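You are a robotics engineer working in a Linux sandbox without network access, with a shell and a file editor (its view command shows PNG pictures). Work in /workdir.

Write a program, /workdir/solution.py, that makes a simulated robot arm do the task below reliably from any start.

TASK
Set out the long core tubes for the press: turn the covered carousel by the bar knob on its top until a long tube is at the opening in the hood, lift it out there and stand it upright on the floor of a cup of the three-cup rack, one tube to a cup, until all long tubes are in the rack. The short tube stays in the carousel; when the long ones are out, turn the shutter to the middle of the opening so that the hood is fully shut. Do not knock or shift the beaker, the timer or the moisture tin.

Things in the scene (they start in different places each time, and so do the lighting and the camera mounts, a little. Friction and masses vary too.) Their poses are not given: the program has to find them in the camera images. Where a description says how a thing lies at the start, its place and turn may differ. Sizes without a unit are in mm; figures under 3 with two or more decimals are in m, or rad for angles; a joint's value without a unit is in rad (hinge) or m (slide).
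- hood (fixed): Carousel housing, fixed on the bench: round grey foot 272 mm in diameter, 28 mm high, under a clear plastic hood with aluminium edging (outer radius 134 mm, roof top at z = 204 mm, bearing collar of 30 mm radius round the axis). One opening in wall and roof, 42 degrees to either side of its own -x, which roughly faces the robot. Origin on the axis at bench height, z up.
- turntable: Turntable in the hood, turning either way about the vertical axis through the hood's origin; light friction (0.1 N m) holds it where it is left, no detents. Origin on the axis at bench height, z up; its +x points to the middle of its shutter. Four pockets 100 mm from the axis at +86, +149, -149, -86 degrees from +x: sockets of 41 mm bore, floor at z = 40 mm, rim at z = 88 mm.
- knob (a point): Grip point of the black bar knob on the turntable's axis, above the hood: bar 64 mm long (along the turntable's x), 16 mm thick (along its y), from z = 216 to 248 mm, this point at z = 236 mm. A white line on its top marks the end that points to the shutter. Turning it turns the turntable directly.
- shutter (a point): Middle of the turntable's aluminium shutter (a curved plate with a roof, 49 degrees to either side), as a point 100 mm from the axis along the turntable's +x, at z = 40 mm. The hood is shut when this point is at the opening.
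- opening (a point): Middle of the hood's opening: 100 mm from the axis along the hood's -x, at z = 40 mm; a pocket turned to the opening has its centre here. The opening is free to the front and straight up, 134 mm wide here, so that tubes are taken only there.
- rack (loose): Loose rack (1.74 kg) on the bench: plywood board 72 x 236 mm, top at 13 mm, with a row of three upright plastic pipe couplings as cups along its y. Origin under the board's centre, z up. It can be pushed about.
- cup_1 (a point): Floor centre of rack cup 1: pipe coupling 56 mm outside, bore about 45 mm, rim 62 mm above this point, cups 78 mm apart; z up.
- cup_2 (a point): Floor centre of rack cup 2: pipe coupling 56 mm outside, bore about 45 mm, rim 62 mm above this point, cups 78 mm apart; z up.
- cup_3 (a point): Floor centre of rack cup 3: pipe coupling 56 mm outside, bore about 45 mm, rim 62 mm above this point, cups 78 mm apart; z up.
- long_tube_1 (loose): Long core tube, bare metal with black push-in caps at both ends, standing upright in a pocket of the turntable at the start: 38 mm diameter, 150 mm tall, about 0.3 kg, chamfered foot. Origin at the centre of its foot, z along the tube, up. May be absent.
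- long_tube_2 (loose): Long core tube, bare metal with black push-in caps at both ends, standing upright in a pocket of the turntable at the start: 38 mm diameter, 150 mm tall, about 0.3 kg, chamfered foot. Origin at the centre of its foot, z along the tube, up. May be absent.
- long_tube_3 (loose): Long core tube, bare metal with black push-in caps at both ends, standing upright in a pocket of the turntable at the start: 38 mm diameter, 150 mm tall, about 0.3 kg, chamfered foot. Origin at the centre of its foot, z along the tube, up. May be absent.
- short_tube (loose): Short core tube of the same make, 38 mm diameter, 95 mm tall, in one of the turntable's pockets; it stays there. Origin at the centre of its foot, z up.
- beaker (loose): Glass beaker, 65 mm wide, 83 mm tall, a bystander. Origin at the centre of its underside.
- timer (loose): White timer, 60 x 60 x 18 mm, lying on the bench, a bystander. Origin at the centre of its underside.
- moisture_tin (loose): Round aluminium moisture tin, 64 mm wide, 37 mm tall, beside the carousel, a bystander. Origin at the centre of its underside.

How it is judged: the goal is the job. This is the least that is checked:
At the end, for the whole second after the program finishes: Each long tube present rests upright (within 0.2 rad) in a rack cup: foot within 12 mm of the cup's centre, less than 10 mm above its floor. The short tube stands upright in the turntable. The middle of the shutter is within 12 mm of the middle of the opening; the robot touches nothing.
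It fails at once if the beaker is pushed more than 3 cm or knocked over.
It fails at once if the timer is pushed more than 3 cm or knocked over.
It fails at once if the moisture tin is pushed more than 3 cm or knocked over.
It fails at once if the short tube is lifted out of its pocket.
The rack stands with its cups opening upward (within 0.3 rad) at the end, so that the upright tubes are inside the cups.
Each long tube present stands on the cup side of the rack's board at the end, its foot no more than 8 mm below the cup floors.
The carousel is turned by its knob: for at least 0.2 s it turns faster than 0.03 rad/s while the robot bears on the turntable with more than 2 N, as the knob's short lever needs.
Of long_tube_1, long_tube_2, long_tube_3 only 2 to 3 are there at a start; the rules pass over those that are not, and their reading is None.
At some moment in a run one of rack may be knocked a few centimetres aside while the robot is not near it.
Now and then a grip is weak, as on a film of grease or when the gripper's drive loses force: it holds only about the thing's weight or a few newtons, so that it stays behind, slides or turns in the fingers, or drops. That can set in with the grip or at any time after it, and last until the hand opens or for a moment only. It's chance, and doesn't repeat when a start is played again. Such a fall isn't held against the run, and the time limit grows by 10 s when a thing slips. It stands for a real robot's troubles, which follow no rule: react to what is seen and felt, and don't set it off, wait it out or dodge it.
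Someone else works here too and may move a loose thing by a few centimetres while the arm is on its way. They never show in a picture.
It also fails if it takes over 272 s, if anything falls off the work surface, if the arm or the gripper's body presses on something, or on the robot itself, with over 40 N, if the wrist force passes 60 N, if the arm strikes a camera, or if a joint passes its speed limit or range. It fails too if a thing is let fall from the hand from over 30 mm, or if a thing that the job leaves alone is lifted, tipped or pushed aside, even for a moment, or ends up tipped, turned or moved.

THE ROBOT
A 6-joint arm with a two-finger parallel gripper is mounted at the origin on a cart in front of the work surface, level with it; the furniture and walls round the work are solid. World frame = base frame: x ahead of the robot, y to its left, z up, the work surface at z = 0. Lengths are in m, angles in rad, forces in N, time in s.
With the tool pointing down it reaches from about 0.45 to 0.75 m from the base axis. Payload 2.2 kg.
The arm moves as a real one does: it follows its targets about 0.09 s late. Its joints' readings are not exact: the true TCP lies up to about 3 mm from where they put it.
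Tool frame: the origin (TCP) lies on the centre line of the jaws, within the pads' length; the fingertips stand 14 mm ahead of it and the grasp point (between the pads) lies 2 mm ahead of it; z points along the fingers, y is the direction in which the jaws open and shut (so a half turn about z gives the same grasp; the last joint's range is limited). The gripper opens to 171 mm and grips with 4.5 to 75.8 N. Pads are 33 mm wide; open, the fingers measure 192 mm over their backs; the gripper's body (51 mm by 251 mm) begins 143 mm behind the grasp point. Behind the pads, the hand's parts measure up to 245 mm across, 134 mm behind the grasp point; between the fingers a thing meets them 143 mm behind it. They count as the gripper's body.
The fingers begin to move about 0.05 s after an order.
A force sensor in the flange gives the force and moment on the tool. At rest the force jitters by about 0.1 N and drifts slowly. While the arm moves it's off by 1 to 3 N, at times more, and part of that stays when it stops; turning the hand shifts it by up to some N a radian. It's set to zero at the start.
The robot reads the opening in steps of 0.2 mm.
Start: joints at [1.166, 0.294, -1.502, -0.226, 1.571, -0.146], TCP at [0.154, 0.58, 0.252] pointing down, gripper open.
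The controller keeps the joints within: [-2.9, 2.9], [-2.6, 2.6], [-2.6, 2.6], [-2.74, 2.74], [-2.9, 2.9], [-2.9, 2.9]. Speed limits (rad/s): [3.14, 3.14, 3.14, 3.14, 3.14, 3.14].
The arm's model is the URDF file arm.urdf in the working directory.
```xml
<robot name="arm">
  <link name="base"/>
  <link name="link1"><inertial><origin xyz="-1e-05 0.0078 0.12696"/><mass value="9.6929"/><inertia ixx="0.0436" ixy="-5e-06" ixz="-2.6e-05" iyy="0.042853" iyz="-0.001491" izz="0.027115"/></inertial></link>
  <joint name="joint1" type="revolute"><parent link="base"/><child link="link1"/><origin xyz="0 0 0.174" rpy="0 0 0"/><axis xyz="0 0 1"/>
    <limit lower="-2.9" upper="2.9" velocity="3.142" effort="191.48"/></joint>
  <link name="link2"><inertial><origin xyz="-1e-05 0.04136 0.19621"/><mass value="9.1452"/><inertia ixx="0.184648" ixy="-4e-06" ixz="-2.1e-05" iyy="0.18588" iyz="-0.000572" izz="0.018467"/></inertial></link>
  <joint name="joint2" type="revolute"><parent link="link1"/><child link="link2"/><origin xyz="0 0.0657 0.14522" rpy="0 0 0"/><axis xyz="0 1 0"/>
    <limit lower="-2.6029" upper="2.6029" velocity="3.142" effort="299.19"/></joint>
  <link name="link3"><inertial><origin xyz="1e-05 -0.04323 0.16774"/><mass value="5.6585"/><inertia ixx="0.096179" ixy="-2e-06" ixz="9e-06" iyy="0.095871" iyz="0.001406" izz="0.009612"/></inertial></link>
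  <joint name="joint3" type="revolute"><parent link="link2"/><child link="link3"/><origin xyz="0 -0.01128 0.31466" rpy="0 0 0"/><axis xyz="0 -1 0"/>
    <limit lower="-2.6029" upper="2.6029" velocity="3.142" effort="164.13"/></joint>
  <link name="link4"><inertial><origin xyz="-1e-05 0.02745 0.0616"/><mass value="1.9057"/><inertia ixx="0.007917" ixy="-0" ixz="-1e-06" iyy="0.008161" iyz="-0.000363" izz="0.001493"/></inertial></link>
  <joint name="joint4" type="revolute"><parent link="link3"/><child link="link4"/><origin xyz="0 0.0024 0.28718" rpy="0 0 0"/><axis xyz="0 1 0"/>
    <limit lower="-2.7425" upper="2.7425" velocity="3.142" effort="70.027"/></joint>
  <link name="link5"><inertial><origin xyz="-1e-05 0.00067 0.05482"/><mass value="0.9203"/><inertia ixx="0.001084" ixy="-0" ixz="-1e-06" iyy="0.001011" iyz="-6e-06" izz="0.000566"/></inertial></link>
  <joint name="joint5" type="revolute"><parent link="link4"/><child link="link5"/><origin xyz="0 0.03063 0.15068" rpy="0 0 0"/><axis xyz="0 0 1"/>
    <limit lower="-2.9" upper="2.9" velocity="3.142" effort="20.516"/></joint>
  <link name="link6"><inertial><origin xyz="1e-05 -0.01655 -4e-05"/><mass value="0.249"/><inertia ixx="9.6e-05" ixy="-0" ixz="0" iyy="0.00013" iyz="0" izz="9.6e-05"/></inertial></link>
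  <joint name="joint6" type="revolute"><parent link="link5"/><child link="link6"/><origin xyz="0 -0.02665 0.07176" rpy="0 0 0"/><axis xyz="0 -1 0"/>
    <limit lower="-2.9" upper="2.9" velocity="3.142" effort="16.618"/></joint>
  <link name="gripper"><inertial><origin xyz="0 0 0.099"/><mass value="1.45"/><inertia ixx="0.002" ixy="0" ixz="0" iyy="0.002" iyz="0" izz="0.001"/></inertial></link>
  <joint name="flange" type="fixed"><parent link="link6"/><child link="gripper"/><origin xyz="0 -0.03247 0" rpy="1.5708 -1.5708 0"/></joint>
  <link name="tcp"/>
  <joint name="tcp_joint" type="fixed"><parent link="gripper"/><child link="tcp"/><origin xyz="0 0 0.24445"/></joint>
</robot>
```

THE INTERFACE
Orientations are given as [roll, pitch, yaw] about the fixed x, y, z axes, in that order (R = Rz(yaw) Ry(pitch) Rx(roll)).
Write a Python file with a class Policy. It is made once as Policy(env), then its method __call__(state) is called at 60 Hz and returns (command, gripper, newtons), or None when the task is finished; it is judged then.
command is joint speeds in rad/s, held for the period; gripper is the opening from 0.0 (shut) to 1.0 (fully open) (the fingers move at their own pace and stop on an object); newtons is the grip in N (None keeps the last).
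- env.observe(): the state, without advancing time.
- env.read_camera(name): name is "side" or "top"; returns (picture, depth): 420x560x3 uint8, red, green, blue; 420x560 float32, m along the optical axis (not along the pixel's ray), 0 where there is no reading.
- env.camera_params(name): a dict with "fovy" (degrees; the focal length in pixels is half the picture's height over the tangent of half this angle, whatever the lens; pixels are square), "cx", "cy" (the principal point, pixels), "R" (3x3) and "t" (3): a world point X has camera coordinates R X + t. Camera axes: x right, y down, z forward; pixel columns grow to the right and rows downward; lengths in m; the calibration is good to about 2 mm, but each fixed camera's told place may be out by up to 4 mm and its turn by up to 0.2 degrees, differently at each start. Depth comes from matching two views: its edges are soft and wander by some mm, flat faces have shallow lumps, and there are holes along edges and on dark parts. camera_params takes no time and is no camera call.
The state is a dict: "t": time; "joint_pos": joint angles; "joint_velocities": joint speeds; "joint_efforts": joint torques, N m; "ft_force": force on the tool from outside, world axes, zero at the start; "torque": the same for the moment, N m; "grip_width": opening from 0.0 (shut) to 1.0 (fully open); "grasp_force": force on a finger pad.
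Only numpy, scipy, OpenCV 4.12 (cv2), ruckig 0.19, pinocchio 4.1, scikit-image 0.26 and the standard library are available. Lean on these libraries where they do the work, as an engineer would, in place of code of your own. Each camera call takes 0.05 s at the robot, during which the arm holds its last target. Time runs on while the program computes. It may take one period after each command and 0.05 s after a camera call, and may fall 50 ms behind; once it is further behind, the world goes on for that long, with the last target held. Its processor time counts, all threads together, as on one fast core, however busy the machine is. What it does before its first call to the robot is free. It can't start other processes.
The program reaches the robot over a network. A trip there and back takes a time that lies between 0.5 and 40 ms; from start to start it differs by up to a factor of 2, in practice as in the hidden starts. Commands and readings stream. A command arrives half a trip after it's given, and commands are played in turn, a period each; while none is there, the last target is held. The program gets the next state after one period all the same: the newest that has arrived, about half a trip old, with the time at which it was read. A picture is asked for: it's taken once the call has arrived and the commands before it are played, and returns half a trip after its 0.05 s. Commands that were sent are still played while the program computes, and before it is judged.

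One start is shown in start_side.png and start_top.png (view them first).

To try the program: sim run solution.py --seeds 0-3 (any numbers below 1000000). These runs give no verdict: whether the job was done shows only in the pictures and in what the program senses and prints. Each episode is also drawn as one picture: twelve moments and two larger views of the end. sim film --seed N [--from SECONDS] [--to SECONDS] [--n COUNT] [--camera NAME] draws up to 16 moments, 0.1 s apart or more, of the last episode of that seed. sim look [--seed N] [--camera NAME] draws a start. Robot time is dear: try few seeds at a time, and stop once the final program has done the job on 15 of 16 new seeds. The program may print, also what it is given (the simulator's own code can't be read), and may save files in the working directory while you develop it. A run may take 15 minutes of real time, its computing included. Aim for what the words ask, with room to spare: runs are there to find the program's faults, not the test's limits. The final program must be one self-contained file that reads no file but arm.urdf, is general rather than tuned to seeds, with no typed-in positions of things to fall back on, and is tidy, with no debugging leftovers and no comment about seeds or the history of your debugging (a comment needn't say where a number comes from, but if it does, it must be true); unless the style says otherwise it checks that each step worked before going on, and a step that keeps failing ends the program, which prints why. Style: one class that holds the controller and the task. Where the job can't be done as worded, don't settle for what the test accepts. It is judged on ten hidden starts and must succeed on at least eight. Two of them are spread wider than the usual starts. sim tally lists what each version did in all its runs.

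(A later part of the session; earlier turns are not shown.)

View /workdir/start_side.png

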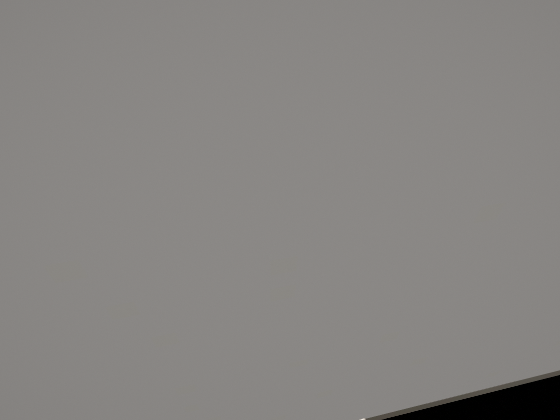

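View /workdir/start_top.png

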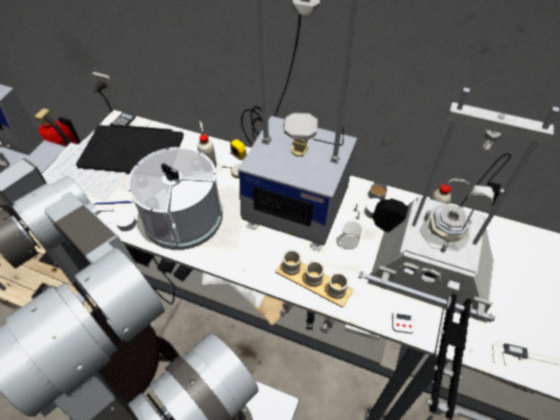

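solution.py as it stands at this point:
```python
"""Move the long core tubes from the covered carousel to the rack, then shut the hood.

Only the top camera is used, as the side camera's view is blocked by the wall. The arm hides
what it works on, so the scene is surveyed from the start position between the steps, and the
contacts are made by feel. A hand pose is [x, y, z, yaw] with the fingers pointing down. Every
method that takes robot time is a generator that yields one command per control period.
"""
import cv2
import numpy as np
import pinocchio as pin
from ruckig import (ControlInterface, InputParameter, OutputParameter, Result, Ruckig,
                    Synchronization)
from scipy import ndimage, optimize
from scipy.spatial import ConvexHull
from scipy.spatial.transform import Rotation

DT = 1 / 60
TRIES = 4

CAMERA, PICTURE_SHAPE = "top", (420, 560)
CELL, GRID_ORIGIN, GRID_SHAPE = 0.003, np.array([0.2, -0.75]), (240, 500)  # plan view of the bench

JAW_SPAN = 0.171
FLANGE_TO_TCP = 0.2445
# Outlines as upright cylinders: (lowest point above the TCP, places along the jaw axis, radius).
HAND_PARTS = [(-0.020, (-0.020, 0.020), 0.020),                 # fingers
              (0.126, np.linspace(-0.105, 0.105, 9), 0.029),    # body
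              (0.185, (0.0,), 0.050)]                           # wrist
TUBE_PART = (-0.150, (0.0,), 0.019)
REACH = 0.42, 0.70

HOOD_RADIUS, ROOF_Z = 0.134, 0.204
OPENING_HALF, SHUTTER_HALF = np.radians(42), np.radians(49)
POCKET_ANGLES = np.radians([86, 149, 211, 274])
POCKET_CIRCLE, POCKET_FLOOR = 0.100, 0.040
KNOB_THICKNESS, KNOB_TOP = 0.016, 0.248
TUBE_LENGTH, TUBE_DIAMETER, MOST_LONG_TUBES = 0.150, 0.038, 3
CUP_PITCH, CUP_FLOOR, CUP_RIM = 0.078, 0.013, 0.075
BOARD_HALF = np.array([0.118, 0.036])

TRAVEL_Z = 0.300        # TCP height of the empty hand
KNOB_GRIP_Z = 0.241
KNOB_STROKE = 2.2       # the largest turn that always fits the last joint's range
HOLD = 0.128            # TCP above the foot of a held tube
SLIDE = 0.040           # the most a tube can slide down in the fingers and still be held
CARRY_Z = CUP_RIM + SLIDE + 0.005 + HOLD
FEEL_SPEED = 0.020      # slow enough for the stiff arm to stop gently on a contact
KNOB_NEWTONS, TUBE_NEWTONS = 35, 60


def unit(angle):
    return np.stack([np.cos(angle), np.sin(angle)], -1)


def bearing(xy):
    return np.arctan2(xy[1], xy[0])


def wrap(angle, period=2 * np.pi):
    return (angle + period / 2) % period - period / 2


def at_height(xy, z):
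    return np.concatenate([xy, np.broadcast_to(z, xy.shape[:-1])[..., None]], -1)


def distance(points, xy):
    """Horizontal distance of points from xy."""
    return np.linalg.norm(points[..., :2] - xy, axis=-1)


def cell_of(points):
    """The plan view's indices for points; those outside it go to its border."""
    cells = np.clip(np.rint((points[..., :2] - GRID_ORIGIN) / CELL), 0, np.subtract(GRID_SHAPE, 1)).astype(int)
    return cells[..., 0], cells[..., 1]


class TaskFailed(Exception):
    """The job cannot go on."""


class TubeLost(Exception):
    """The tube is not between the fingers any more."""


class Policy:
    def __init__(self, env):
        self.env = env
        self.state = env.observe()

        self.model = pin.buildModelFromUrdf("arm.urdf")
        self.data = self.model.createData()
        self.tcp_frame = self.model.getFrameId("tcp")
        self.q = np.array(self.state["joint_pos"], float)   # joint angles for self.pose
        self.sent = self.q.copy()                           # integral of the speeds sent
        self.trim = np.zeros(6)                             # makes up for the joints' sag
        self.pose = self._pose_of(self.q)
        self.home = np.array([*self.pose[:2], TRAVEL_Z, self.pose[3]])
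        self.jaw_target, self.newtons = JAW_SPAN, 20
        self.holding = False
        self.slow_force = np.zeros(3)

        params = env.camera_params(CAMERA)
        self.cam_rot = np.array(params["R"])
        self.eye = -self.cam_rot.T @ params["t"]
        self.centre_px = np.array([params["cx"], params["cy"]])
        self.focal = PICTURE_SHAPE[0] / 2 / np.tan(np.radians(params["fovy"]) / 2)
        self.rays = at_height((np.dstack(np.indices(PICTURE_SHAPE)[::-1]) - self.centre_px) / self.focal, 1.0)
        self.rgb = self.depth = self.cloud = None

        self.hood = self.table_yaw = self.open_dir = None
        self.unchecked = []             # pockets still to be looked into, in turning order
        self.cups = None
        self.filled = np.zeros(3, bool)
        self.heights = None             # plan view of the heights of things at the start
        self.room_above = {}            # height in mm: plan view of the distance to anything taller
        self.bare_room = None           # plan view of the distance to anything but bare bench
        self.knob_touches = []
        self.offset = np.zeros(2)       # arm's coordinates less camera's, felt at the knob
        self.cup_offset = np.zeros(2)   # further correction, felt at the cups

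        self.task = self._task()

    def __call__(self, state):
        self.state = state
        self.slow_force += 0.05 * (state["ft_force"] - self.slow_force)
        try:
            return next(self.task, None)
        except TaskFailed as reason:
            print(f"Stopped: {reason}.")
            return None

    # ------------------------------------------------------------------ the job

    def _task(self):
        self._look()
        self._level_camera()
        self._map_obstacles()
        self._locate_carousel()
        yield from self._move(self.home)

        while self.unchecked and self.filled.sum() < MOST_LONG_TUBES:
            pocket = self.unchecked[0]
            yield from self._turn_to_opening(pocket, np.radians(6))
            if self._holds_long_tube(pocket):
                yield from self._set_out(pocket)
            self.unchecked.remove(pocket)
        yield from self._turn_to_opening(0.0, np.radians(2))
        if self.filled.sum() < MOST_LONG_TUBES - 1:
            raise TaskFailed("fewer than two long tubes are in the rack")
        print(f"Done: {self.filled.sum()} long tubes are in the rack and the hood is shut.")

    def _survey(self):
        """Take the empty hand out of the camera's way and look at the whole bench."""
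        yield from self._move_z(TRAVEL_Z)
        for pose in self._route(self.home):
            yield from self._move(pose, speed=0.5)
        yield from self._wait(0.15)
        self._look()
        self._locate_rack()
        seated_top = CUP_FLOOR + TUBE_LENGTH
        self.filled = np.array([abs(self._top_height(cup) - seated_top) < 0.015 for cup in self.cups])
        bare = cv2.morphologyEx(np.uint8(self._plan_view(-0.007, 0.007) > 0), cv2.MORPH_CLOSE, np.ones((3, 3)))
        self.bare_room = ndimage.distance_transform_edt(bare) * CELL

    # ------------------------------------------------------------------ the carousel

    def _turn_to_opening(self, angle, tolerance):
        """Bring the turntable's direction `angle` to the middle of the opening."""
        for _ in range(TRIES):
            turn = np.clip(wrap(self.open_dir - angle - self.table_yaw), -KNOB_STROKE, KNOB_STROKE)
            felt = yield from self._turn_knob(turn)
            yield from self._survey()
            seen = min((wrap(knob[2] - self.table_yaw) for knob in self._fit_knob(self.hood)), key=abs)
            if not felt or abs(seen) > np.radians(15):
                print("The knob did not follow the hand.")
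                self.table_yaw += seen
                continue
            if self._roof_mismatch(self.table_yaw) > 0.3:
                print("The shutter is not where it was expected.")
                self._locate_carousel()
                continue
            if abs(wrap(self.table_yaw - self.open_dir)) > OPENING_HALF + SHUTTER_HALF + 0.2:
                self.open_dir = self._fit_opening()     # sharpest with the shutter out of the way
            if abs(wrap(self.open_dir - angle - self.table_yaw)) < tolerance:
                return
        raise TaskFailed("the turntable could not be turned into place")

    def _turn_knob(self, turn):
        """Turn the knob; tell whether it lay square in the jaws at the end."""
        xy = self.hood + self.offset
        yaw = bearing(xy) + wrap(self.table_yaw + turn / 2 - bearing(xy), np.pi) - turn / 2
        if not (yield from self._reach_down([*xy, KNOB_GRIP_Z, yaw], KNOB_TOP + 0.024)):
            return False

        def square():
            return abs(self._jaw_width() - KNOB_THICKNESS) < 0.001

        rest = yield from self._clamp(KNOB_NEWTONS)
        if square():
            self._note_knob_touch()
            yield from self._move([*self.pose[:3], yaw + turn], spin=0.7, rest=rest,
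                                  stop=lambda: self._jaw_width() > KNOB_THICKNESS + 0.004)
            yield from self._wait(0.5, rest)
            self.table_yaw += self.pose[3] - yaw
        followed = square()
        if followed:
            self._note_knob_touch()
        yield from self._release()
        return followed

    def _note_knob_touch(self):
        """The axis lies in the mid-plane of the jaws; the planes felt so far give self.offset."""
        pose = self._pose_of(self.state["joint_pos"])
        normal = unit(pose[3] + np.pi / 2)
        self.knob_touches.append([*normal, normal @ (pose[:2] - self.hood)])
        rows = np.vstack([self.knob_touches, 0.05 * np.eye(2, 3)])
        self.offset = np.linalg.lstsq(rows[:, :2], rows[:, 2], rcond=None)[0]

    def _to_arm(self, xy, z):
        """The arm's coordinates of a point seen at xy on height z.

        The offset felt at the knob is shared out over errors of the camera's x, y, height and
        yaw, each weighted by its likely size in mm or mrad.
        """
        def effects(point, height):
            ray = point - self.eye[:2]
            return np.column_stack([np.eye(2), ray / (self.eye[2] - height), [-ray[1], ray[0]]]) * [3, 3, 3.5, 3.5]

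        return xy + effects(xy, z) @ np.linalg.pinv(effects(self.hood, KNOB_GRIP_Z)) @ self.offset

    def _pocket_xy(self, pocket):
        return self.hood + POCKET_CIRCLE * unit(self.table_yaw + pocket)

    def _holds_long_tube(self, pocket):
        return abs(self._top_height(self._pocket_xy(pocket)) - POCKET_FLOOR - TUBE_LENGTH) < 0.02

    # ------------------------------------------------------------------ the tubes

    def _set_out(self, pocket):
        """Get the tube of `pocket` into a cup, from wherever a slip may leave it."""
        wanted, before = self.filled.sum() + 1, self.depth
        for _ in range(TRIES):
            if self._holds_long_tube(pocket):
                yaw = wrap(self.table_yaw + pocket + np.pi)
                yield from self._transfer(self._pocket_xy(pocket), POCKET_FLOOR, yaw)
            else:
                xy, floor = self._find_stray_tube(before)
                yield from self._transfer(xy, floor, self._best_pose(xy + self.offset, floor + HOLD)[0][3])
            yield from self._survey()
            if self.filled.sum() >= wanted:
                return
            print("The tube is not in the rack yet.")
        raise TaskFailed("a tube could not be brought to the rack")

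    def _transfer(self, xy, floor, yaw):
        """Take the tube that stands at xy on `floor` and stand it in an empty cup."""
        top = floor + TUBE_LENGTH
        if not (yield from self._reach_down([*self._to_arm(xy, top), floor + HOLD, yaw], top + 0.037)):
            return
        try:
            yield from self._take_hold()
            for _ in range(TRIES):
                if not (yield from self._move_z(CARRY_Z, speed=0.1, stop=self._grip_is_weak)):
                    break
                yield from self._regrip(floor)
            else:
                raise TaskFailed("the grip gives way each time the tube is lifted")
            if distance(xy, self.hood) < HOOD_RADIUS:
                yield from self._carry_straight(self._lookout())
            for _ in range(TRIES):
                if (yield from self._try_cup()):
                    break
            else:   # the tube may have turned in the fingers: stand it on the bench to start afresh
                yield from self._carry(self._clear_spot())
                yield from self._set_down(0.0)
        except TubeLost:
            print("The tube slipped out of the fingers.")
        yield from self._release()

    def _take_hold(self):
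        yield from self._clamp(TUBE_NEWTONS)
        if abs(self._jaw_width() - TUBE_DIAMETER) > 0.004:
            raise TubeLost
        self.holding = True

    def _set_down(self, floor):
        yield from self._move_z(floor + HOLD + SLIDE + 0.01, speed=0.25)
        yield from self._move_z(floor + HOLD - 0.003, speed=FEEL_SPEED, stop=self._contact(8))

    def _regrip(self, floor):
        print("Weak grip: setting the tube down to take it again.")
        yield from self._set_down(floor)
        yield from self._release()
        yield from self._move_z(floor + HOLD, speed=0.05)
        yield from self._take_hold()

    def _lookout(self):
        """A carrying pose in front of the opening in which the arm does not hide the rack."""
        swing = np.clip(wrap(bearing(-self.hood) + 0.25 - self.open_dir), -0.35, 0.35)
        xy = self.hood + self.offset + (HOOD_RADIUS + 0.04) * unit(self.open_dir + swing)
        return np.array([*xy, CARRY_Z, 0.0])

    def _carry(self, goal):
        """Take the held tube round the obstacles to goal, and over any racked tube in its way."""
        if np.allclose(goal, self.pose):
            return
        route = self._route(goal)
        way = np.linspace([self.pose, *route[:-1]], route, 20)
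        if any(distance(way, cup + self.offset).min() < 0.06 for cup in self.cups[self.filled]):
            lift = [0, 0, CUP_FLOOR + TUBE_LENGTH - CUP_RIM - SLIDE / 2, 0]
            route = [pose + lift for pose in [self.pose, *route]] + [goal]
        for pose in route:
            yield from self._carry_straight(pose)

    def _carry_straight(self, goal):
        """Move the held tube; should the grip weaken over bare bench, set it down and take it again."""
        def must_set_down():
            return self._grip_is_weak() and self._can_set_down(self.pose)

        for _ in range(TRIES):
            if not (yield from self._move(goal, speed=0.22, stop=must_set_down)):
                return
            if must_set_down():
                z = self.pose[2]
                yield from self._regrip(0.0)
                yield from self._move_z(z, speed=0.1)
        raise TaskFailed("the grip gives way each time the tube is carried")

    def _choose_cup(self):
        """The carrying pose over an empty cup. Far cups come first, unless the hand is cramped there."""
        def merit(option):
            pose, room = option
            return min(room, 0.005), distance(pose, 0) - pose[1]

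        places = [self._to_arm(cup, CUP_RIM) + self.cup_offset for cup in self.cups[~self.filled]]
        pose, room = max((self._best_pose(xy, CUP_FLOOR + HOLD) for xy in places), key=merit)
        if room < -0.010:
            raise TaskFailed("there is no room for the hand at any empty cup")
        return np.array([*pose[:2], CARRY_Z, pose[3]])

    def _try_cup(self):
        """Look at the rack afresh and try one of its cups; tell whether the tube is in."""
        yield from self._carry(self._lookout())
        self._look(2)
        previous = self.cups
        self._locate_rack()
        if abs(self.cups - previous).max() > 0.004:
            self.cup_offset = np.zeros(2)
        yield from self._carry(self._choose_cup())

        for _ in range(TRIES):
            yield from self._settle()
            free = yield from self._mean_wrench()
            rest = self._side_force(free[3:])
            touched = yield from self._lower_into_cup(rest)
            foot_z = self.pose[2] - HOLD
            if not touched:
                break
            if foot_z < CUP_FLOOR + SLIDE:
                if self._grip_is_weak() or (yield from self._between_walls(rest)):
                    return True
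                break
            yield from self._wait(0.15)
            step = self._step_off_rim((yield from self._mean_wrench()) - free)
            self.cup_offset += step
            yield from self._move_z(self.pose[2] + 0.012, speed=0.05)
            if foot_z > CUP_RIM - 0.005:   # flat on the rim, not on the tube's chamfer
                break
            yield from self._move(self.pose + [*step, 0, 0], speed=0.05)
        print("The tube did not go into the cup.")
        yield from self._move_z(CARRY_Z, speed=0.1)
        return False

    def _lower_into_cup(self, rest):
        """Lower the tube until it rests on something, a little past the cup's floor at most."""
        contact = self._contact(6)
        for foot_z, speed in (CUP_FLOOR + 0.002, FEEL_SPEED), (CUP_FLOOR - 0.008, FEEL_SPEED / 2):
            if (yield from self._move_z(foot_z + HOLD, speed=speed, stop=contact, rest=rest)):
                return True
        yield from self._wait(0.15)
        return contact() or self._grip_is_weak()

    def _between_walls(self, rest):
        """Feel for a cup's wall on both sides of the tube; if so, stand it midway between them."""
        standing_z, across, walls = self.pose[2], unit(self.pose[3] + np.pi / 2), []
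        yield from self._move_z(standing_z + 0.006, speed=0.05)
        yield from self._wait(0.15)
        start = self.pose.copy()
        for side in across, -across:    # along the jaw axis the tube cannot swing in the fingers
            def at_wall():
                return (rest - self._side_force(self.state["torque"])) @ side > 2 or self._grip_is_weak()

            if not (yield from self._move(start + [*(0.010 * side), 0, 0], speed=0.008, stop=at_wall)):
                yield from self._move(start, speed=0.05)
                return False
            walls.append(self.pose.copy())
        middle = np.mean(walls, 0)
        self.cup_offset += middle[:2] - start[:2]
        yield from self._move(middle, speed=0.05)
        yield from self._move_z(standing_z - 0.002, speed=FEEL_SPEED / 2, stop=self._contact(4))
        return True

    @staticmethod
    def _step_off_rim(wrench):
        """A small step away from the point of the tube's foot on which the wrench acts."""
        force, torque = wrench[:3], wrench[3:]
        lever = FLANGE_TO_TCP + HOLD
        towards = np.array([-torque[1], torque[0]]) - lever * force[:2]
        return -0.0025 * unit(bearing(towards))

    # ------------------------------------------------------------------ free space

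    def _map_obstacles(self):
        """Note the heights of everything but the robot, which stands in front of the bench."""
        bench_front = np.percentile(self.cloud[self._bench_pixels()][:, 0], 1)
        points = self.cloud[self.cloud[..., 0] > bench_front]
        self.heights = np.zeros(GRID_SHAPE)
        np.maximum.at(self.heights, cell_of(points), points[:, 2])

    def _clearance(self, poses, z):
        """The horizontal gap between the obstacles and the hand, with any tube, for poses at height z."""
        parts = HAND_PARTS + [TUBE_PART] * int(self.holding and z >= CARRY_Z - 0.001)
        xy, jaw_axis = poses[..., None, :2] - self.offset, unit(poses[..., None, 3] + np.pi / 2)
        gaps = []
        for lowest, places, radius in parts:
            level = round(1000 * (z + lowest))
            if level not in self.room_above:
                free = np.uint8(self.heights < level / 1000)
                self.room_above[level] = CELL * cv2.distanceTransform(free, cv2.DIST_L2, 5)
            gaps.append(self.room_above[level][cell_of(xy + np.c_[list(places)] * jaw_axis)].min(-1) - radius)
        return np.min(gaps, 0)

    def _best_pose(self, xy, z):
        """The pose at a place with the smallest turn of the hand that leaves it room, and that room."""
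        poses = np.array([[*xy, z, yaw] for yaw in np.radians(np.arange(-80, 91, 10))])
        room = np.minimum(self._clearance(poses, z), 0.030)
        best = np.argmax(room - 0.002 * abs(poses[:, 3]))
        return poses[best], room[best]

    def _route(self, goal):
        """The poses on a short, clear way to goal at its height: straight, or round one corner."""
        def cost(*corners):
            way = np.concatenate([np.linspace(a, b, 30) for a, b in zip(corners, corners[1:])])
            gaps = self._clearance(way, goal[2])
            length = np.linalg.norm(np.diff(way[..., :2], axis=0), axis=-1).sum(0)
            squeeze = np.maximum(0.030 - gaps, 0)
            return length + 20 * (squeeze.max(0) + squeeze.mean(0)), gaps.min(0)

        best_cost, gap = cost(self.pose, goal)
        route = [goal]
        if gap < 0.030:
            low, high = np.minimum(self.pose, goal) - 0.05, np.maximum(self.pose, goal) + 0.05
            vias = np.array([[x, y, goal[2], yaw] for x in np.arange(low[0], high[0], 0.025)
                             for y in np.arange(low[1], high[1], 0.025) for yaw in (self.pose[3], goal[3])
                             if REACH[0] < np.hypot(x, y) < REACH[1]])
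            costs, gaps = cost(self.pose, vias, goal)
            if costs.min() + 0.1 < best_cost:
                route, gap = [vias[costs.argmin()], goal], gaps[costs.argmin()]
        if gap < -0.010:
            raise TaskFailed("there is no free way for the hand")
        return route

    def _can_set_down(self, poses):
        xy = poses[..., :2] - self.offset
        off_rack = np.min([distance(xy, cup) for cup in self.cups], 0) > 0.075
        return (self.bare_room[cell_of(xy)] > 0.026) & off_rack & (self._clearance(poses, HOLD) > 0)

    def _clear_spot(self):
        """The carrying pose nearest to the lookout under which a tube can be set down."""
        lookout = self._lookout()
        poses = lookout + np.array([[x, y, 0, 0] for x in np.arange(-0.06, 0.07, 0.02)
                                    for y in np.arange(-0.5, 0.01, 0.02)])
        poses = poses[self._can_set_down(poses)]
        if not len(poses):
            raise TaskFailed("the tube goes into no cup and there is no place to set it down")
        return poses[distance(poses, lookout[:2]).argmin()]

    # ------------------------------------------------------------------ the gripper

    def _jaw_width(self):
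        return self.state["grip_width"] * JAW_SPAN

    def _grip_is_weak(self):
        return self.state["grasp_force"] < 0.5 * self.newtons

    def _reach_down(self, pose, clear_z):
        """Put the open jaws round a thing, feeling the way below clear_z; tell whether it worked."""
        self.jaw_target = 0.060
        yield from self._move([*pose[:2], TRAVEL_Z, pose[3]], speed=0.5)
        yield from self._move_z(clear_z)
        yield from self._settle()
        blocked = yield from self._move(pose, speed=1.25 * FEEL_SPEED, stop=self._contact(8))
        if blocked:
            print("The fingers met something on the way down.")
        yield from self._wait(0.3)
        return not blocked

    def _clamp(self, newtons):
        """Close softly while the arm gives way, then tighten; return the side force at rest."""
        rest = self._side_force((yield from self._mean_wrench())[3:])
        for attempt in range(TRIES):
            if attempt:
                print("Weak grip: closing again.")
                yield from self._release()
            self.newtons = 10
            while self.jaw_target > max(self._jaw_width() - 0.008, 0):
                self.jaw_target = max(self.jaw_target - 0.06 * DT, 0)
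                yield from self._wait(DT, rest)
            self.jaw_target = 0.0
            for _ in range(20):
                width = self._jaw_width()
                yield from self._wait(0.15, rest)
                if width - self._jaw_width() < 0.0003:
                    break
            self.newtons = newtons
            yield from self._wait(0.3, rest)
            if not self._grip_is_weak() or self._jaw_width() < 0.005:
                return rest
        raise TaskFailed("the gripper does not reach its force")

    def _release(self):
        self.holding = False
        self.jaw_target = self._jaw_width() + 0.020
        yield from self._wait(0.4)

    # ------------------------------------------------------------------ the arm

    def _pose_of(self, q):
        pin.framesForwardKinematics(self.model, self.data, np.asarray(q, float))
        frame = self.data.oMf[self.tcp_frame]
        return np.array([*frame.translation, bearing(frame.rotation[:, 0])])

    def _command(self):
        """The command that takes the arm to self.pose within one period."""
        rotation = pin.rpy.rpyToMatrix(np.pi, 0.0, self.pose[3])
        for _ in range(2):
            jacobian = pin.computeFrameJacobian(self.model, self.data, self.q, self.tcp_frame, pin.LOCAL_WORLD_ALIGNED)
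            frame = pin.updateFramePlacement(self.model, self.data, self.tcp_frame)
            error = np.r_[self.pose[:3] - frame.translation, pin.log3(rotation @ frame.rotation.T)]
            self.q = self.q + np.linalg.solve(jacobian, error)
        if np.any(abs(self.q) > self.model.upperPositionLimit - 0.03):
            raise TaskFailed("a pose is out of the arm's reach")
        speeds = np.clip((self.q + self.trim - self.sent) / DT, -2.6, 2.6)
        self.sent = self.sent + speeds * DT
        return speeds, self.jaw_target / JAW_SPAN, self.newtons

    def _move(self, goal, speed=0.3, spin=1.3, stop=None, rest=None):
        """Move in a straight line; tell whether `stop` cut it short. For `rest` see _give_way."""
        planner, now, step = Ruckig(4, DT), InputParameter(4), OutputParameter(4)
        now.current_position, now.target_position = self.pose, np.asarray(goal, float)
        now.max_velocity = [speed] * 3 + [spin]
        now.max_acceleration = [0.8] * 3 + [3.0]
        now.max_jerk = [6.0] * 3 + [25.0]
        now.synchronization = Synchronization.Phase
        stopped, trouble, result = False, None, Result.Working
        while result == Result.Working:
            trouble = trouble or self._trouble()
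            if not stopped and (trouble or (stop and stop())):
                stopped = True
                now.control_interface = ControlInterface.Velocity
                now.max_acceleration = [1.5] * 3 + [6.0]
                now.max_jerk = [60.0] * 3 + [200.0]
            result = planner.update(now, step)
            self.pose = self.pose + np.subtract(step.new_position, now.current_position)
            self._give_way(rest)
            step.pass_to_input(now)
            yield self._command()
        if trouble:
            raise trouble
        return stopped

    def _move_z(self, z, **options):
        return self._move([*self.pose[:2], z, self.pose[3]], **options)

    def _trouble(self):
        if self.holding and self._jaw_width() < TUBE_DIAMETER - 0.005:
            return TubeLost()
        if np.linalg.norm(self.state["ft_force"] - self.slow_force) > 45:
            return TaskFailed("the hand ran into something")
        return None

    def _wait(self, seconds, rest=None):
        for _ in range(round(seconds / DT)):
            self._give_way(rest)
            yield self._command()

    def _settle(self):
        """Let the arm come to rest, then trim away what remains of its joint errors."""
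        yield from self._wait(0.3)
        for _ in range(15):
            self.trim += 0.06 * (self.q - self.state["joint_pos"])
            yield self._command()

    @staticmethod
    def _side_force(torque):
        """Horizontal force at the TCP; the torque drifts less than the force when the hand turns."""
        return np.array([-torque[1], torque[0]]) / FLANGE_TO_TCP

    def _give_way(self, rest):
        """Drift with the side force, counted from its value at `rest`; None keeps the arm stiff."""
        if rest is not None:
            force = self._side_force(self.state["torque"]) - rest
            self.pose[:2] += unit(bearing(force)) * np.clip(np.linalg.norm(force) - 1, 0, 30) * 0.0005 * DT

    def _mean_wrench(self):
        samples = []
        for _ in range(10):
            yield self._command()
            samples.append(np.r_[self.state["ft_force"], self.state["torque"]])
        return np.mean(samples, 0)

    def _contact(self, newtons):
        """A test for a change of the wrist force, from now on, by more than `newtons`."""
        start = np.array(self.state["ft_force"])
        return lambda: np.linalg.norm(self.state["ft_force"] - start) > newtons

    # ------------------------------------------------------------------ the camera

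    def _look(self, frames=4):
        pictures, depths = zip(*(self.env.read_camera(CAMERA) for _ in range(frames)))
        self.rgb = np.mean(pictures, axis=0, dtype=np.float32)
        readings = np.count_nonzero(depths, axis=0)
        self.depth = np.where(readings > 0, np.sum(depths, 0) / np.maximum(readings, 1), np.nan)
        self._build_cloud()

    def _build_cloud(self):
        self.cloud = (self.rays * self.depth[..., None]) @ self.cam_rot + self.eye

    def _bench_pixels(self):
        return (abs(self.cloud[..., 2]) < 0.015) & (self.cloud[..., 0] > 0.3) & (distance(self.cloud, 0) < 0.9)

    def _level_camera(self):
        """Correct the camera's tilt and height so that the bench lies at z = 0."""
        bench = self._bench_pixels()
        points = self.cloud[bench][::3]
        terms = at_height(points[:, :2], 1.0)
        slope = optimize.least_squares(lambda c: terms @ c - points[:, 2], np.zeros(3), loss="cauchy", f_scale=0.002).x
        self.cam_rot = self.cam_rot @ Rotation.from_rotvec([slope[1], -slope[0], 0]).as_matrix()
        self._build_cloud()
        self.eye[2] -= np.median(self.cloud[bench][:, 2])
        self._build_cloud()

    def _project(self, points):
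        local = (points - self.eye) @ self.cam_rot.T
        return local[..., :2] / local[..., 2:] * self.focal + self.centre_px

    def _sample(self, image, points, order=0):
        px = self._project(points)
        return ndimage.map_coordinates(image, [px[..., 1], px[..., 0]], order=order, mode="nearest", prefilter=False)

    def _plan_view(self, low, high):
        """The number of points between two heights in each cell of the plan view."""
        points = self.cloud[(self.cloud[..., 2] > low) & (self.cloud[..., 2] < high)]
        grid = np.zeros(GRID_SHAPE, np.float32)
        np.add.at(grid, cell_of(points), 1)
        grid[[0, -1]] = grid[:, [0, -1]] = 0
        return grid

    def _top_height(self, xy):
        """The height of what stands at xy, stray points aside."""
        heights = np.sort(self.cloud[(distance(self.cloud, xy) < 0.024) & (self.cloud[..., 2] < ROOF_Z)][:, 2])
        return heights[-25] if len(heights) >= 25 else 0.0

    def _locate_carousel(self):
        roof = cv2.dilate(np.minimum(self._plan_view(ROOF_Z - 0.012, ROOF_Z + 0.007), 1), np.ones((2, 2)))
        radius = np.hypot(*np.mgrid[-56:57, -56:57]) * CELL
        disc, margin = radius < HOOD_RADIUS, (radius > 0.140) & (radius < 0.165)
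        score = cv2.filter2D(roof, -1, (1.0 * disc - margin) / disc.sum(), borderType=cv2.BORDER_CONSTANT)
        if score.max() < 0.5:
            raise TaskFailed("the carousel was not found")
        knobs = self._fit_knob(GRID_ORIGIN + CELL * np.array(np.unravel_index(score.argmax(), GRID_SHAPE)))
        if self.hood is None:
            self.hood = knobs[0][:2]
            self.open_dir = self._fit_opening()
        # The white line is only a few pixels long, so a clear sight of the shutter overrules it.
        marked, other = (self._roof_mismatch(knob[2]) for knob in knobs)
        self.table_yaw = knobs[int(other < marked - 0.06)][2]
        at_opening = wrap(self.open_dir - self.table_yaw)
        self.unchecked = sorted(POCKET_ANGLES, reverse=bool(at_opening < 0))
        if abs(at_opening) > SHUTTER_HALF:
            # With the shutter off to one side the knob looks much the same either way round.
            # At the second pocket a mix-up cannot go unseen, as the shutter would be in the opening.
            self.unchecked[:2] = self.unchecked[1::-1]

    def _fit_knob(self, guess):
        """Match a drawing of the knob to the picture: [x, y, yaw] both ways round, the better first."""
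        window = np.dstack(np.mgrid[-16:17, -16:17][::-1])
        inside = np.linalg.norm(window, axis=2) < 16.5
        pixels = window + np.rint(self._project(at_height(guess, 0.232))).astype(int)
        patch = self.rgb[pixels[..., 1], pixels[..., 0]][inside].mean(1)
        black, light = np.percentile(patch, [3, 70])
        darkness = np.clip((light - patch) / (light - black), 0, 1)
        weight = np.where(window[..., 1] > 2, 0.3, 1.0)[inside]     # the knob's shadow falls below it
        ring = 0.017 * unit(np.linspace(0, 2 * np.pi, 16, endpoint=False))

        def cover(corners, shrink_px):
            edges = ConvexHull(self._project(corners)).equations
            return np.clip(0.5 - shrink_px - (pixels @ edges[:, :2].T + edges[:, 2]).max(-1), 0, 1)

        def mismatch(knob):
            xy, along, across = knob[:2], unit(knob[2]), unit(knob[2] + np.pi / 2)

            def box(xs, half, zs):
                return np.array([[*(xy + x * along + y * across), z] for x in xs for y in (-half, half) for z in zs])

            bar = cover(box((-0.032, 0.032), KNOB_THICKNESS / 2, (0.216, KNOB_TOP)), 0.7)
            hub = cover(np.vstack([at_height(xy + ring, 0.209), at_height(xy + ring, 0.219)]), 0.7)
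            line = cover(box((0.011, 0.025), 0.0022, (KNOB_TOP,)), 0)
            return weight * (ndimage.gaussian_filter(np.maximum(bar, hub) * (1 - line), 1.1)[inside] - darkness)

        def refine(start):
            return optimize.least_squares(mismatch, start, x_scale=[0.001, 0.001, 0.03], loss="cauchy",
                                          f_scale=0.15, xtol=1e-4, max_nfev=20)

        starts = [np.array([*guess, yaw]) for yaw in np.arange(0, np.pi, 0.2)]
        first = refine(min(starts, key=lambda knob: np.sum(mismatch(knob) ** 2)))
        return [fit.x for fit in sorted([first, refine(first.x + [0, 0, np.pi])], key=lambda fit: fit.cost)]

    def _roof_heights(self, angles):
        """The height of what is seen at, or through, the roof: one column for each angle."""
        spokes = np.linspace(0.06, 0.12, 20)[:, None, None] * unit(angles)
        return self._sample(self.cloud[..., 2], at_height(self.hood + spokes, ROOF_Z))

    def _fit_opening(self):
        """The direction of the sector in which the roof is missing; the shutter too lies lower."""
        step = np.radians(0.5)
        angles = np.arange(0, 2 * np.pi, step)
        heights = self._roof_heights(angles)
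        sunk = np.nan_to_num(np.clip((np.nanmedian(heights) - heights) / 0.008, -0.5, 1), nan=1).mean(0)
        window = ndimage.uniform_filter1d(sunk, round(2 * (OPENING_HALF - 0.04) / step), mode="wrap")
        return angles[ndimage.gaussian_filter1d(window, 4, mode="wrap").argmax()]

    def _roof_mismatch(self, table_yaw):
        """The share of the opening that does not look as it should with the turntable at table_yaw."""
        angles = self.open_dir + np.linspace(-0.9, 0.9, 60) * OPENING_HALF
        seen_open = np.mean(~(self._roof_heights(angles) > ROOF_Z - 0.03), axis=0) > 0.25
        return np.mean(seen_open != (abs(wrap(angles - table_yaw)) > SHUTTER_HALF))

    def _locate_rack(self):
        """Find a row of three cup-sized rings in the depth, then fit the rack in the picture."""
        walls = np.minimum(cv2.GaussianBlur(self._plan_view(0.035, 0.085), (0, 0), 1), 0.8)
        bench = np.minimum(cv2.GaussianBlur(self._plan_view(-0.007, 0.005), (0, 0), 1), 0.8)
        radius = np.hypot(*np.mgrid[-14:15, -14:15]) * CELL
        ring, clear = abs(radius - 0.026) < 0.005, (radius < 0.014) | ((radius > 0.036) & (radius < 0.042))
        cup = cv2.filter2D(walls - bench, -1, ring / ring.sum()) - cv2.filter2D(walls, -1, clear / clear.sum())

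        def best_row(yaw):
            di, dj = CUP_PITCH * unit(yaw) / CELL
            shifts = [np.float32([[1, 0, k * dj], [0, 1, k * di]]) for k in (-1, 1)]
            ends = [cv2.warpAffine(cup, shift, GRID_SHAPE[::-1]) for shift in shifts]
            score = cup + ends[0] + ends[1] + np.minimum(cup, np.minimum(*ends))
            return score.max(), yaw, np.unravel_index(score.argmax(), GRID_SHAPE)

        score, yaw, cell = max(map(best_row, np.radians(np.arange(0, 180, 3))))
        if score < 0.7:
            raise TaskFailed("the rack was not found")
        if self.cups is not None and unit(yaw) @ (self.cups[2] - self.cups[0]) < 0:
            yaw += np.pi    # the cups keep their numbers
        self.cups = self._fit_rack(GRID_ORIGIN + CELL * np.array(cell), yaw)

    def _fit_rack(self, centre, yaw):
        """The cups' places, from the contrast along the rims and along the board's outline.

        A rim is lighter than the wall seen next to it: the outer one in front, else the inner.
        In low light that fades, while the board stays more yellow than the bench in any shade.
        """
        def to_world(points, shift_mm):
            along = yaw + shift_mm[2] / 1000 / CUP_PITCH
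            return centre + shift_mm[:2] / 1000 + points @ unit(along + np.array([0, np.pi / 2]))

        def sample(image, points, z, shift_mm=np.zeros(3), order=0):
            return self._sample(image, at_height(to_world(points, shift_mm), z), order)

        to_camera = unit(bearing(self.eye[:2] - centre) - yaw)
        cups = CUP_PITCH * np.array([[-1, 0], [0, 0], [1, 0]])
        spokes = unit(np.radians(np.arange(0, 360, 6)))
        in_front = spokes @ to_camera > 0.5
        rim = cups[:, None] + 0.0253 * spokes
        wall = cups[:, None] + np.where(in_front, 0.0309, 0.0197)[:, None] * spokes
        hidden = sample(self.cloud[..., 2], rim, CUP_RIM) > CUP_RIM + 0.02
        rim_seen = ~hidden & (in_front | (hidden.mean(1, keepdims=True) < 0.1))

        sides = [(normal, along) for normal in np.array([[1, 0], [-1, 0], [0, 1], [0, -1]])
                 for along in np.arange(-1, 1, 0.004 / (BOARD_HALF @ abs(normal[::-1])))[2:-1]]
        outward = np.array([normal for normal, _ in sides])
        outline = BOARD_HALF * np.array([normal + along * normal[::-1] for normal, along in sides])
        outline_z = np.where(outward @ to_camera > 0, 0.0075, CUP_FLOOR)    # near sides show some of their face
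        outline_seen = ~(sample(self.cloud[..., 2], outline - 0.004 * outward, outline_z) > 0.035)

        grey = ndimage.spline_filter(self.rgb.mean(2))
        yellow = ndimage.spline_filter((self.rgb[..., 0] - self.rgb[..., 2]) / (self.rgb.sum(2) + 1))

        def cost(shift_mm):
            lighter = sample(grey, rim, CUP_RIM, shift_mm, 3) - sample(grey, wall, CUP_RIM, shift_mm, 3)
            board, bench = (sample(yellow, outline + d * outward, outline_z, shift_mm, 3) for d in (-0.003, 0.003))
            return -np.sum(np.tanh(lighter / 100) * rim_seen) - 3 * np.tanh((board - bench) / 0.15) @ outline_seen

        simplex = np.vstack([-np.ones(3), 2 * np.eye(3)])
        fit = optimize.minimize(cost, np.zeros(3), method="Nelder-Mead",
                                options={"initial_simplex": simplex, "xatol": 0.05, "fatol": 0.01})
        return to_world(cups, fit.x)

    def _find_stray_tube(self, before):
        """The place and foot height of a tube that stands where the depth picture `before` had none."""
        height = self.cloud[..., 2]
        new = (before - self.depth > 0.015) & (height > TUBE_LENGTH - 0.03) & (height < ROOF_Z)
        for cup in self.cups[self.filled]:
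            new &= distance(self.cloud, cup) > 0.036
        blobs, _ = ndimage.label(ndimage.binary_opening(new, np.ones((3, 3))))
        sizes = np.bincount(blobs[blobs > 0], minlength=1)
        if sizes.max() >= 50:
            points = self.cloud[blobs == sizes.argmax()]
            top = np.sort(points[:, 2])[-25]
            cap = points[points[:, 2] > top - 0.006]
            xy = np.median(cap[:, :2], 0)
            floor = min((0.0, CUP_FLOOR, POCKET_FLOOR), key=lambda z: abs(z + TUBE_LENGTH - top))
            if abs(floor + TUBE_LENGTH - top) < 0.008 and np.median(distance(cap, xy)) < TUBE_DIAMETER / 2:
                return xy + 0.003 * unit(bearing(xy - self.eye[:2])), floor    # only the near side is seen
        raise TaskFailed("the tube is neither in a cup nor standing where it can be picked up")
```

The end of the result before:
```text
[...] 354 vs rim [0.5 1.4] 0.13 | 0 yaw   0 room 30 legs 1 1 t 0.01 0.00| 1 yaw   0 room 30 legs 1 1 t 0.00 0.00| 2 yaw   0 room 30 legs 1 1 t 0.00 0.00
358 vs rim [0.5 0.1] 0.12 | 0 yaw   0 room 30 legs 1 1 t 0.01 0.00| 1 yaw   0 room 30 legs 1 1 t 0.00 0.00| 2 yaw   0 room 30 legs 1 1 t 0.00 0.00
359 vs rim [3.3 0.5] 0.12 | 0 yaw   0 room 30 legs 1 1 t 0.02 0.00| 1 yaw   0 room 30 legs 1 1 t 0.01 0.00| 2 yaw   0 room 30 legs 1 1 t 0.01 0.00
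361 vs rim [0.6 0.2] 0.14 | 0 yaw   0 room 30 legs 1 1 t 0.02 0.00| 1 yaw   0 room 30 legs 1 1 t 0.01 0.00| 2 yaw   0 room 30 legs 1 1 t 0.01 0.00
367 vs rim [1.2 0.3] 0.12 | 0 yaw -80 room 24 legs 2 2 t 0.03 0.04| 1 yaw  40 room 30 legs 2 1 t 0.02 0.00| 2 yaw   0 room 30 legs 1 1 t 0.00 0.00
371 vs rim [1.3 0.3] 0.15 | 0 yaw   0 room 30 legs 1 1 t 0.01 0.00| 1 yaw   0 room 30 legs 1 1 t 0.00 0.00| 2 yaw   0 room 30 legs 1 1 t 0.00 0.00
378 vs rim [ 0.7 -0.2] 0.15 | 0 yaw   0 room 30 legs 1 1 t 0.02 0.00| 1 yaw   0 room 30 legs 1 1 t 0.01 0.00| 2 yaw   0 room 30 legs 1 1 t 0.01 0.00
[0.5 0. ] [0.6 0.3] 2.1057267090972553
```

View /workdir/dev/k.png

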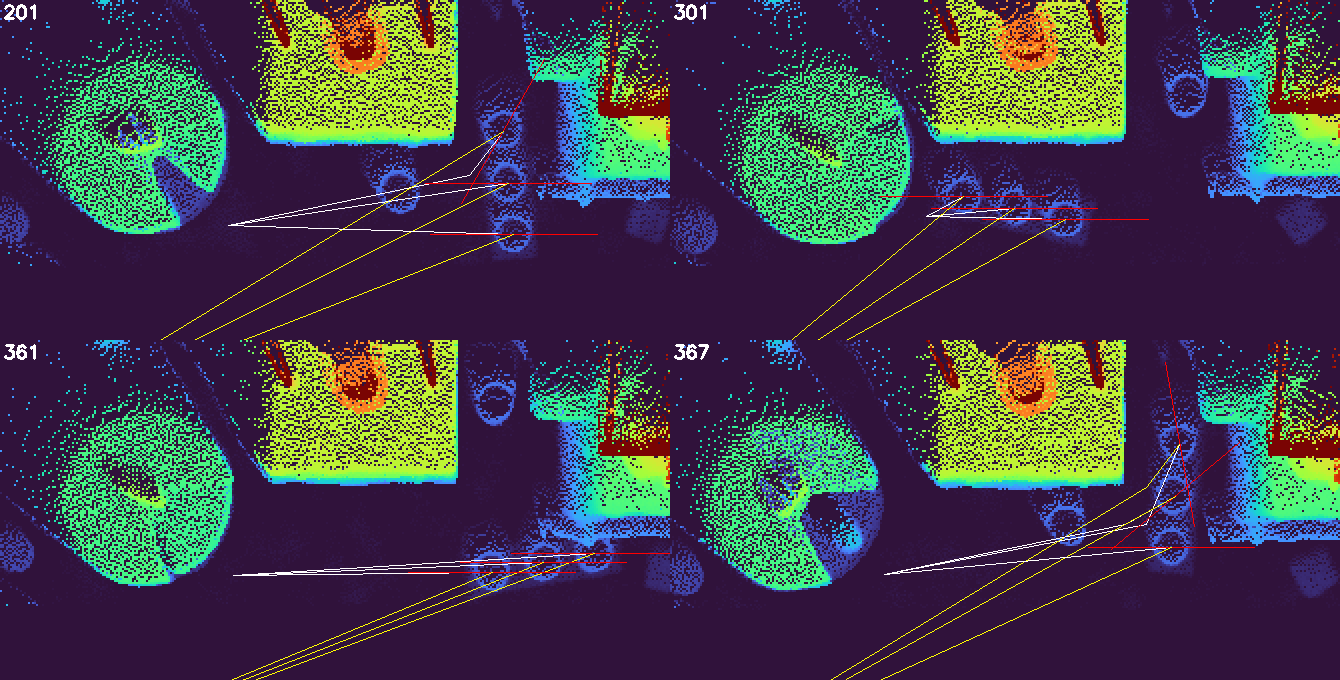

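```bash
cd /workdir; python - <<'E'
s=open('solution.py').read()
def rep(a,b):
    global s
    assert s.count(a)==1,(a,s.count(a))
    s=s.replace(a,b)
rep("CARRY_Z = CUP_RIM + SLIDE + 0.005 + HOLD","CARRY_Z = BEAKER_HEIGHT + SLIDE + 0.005 + HOLD")
rep("BOARD_HALF = np.array([0.118, 0.036])\n","BOARD_HALF = np.array([0.118, 0.036])\nBEAKER_HEIGHT = 0.083\n")
rep("CUP_FLOOR + TUBE_LENGTH - CUP_RIM - SLIDE / 2","CUP_FLOOR + TUBE_LENGTH - BEAKER_HEIGHT")
rep("REACH = 0.42, 0.70\n","REACH = 0.42, 0.70      # distances from the base at which a route may have its corner\n")
open('solution.py','w').write(s)
E
for s in 201 367 359 301; do (cat solution.py dev/tail.py dev/ft.py > dev/run_$s.py; sim run dev/run_$s.py --seeds $s | cut -c1-200 > dev/o$s) & done; wait; cat dev/o201 dev/o367 dev/o359 dev/o301
```

```text
seed 201: ran (130.65 s, 1.43 s of it while the program computed)
  peaks (forces smoothed over 0.04 s; joint_speed as a share of its limit): {'wrist_N': 24.6, 'joint_speed': 0.44}; upsets: ['rack knocked at 41.0 s']
  printed:
    42.5 foot True 70.5 off [7.906  2.4158] [0. 0.] at [ 0.6091 -0.1547] [ 0.6026 -0.1546]
    42.8 wrench [-3.3902  1.5847 13.9022  0.7478  1.2736  0.0034] [-0.7724 11.3315]
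    43.3 The tube did not go into the cup.
    57.3 foot True 10.1 off [7.906  2.4158] [0. 0.] at [ 0.6803 -0.125 ] [ 0.6735 -0.1248]
    60.2 walls True [-0.7668  0.    ]
    97.1 foot True 10.4 off [7.9332 2.417 ] [-0.7668  0.    ] at [ 0.6016 -0.1329] [ 0.5959 -0.1329]
    100.0 walls True [-0.3336 -0.1577]
    128.9 Done: 2 long tubes are in the rack and the hood is shut.
    /workdir/dev/log/2268891.pkl
seed 201 drawn, picture: /workdir/pics/film_68_201.png
1 run
seed 367: ran (271.32 s, 2.03 s of it while the program computed)
  peaks (forces smoothed over 0.04 s; joint_speed as a share of its limit): {'wrist_N': 24.81, 'joint_speed': 0.46}; upsets: ['rack knocked at 30.0 s']
  printed:
    30.1 foot True 68.1 off [10.6694 -0.2671] [0. 0.] at [ 0.652  -0.1685] [ 0.4879 -0.1526]
    30.5 wrench [ 6.1961 -0.8578  8.483  -0.5186 -2.3473  0.0693] [  4.629  -23.4634]
    32.4 foot True 71.2 off [10.6694 -0.2671] [-0.4839  2.4527] at [ 0.6514 -0.166 ] [ 0.4879 -0.1526]
    32.7 wrench [-5.39    1.1524 13.7172  0.1985  2.0955 -0.0103] [ -6.3998 -16.8261]
    33.1 The tube did not go into the cup.
    44.5 foot True 69.1 off [10.6694 -0.2671] [0. 0.] at [ 0.5974 -0.1812] [ 0.5123 -0.1695]
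    44.8 wrench [-4.8078  0.8856 14.688   0.6274  1.9048  0.1039] [-7.7563 20.2544]
    46.9 foot True 69.2 off [10.6694 -0.2671] [ 0.894  -2.3347] at [ 0.5982 -0.1835] [ 0.5123 -0.1695]
    47.2 wrench [-6.5336  1.1416 15.283   0.7642  2.3282  0.1296] [ 6.9084 22.1791]
    49.3 foot True 69.0 off [10.6694 -0.2671] [ 0.1506 -4.7216] at [ 0.5973 -0.1859] [ 0.5123 -0.1695]
    49.6 wrench [-6.2951  1.1018 14.0183  0.808   2.2584  0.1366] [ 6.1707 28.3606]
    51.7 foot True 68.8 off [10.6694 -0.2671] [-0.3809 -7.1644] at [ 0.5966 -0.1883] [ 0.5123 -0.1695]
    52.0 wrench [-6.9777  0.9944 14.438   0.8735  2.6105  0.1753] [-0.787  34.8449]
    52.7 The tube did not go into the cup.
    64.0 foot True 70.8 off [10.6694 -0.2671] [-0.3245 -9.6638] at [ 0.597  -0.1909] [ 0.5121 -0.1695]
    64.3 wrench [-5.1693  1.9925 13.939   0.6535  1.9552 -0.0674] [-2.1251 -6.3645]
    64.7 The tube did not go into the cup.
    76.1 foot True 69.5 off [10.6694 -0.2671] [ 0.4673 -7.2925] at [ 0.5977 -0.1884] [ 0.5121 -0.1694]
    76.4 wrench [-6.9283  1.7826 13.8963  0.9104  2.5806  0.1552] [ 0.0183 17.732 ]
    78.5 foot True 68.9 off [10.6694 -0.2671] [ 0.4647 -9.7925] at [ 0.5976 -0.1909] [ 0.5121 -0.1694]
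    78.8 wrench [-7.755   2.3619 15.2751  1.0855  2.9003  0.1857] [-0.7586 13.4635]
    80.9 foot True 68.7 off [10.6694 -0.2671] [  0.6053 -12.2885] at [ 0.5976 -0.1933] [ 0.5121 -0.1694]
    81.2 wrench [-8.636   2.2161 15.3882  1.2152  3.1345  0.2241] [ 5.3571 25.323 ]
    83.4 foot True 67.8 off [10.6694 -0.2671] [  0.0879 -14.7344] at [ 0.5969 -0.1957] [ 0.5121 -0.1694]
    83.7 wrench [-2.8398 -0.1959  6.5912  0.0106  1.0224  0.0549] [ 5.371  12.6817]
    84.3 The tube did not go into the cup.
    94.8 The tube is not in the rack yet.
    112.4 foot True 70.8 off [10.6694 -0.2671] [ -0.8871 -17.0364] at [ 0.5966 -0.1983] [ 0.5123 -0.1695]
    112.7 wrench [-4.5804  1.6228 14.4448  0.4416  1.8902 -0.0316] [-12.7399 -11.2803]
    113.1 The tube did not go into the cup.
    125.2 foot True 70.8 off [10.6694 -0.2671] [  0.9847 -15.3791] at [ 0.5983 -0.1966] [ 0.5122 -0.1694]
    125.5 wrench [-4.2977  1.3731 13.9847  0.4792  1.7222 -0.0245] [-8.6708 -2.3049]
    125.9 The tube did not go into the cup.
    138.0 foot True 70.5 off [10.6694 -0.2671] [  3.4008 -14.7369] at [ 0.6008 -0.196 ] [ 0.5123 -0.1695]
    138.3 wrench [-4.3531  1.3442 14.8112  0.4677  1.7618 -0.0344] [-9.4701 -2.2315]
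    138.8 The tube did not go into the cup.
    150.8 foot True 70.5 off [10.6694 -0.2671] [  5.8341 -14.1635] at [ 0.6032 -0.1953] [ 0.5122 -0.1693]
    151.1 wrench [-4.1655  1.1556 14.5334  0.4855  1.7952 -0.0455] [-16.7599   3.7879]
    151.6 The tube did not go into the cup.
    162.5 The tube is not in the rack yet.
    179.4 foot True 70.8 off [10.6694 -0.2671] [  8.2726 -14.7146] at [ 0.6056 -0.1959] [ 0.5122 -0.1695]
    179.8 wrench [-3.7648  0.7252 13.3195  0.2825  1.6319 -0.0448] [-17.234    0.9292]
    180.2 The tube did not go into the cup.
    192.2 foot True 70.5 off [10.6694 -0.2671] [ 10.769  -14.8492] at [ 0.6083 -0.196 ] [ 0.5123 -0.1694]
    192.5 wrench [-3.8234  1.2428 13.9032  0.4076  1.5634 -0.0254] [-10.0133  -3.9814]
    192.9 The tube did not go into the cup.
    204.7 foot True 70.5 off [10.6694 -0.2671] [ 13.0921 -13.9255] at [ 0.6105 -0.1952] [ 0.5122 -0.1695]
    205.1 wrench [-3.9249  1.1    14.5056  0.4144  1.6368 -0.014 ] [-12.0485   0.3243]
    205.5 The tube did not go into the cup.
    217.0 foot True 70.5 off [10.6694 -0.2671] [ 15.5912 -13.9928] at [ 0.6129 -0.1953] [ 0.5122 -0.1696]
    217.3 wrench [-4.0079  0.8246 13.9042  0.3798  1.6108 -0.0095] [-8.4794  5.2261]
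    217.8 The tube did not go into the cup.
    228.0 The tube is not in the rack yet.
    244.8 foot True 70.5 off [10.6694 -0.2671] [ 17.7194 -15.3045] at [ 0.6151 -0.1965] [ 0.5122 -0.1693]
    245.2 wrench [-3.7998  0.4125 13.4739  0.1634  1.5158  0.0115] [-7.4482  0.7189]
    245.6 The tube did not go into the cup.
    257.1 foot True 70.5 off [10.6694 -0.2671] [ 20.2079 -15.5447] at [ 0.6176 -0.1968] [ 0.5122 -0.1694]
    257.4 wrench [-3.7114  0.3349 13.6405  0.1632  1.5236  0.0117] [-10.3472   2.8177]
    257.9 The tube did not go into the cup.
    269.4 foot True 70.5 off [10.6694 -0.2671] [ 22.62   -16.2015] at [ 0.6199 -0.1974] [ 0.5121 -0.1695]
    269.7 wrench [-3.4476  0.0748 13.3664  0.1696  1.4835  0.0156] [-14.9096  10.6036]
    /workdir/dev/log/2270860.pkl
seed 367 drawn, picture: /workdir/pics/film_71_367.png
1 run
seed 359: ran (128.26 s, 1.33 s of it while the program computed)
  peaks (forces smoothed over 0.04 s; joint_speed as a share of its limit): {'wrist_N': 24.68, 'joint_speed': 0.48}; upsets: ['rack was moved 20 mm at 36.5 s']
  printed:
    41.2 foot True 70.8 off [ 3.3585 -2.8083] [0. 0.] at [ 0.4552 -0.1566] [0.4684 0.0014]
    41.5 wrench [-2.2403  2.6132 14.9188  1.1776  1.0635 -0.0236] [-15.346   13.6858]
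    42.0 The tube did not go into the cup.
    54.4 foot True 10.4 off [ 3.3585 -2.8083] [0. 0.] at [ 0.4743 -0.1637] [ 0.4872 -0.0056]
    57.6 walls True [ 0.     -0.3665]
    92.8 Weak grip: closing again.
    94.2 Weak grip: closing again.
    107.3 foot True 11.6 off [ 3.3887 -2.7957] [ 0.     -0.3665] at [ 0.4821 -0.0863] [ 0.4872 -0.0055]
    110.6 walls True [ 0.     -0.7997]
    126.6 Done: 2 long tubes are in the rack and the hood is shut.
    /workdir/dev/log/2268782.pkl
seed 359 drawn, picture: /workdir/pics/film_69_359.png
1 run
seed 301: ran (111.59 s, 1.37 s of it while the program computed)
  peaks (forces smoothed over 0.04 s; joint_speed as a share of its limit): {'wrist_N': 14.34, 'joint_speed': 0.63}; upsets: ['rack was moved 23 mm at 29.7 s']
  printed:
    43.3 foot True 10.8 off [3.2823 1.2167] [0. 0.] at [0.4945 0.019 ] [0.5255 0.1708]
    46.2 walls True [0.     0.4335]
    91.2 foot True 10.9 off [3.2961 1.236 ] [0.     0.4335] at [0.5115 0.0957] [0.5256 0.1708]
    94.4 walls True [0.     0.0669]
    109.9 Done: 2 long tubes are in the rack and the hood is shut.
    /workdir/dev/log/2268733.pkl
seed 301 drawn, picture: /workdir/pics/film_70_301.png
1 run
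```

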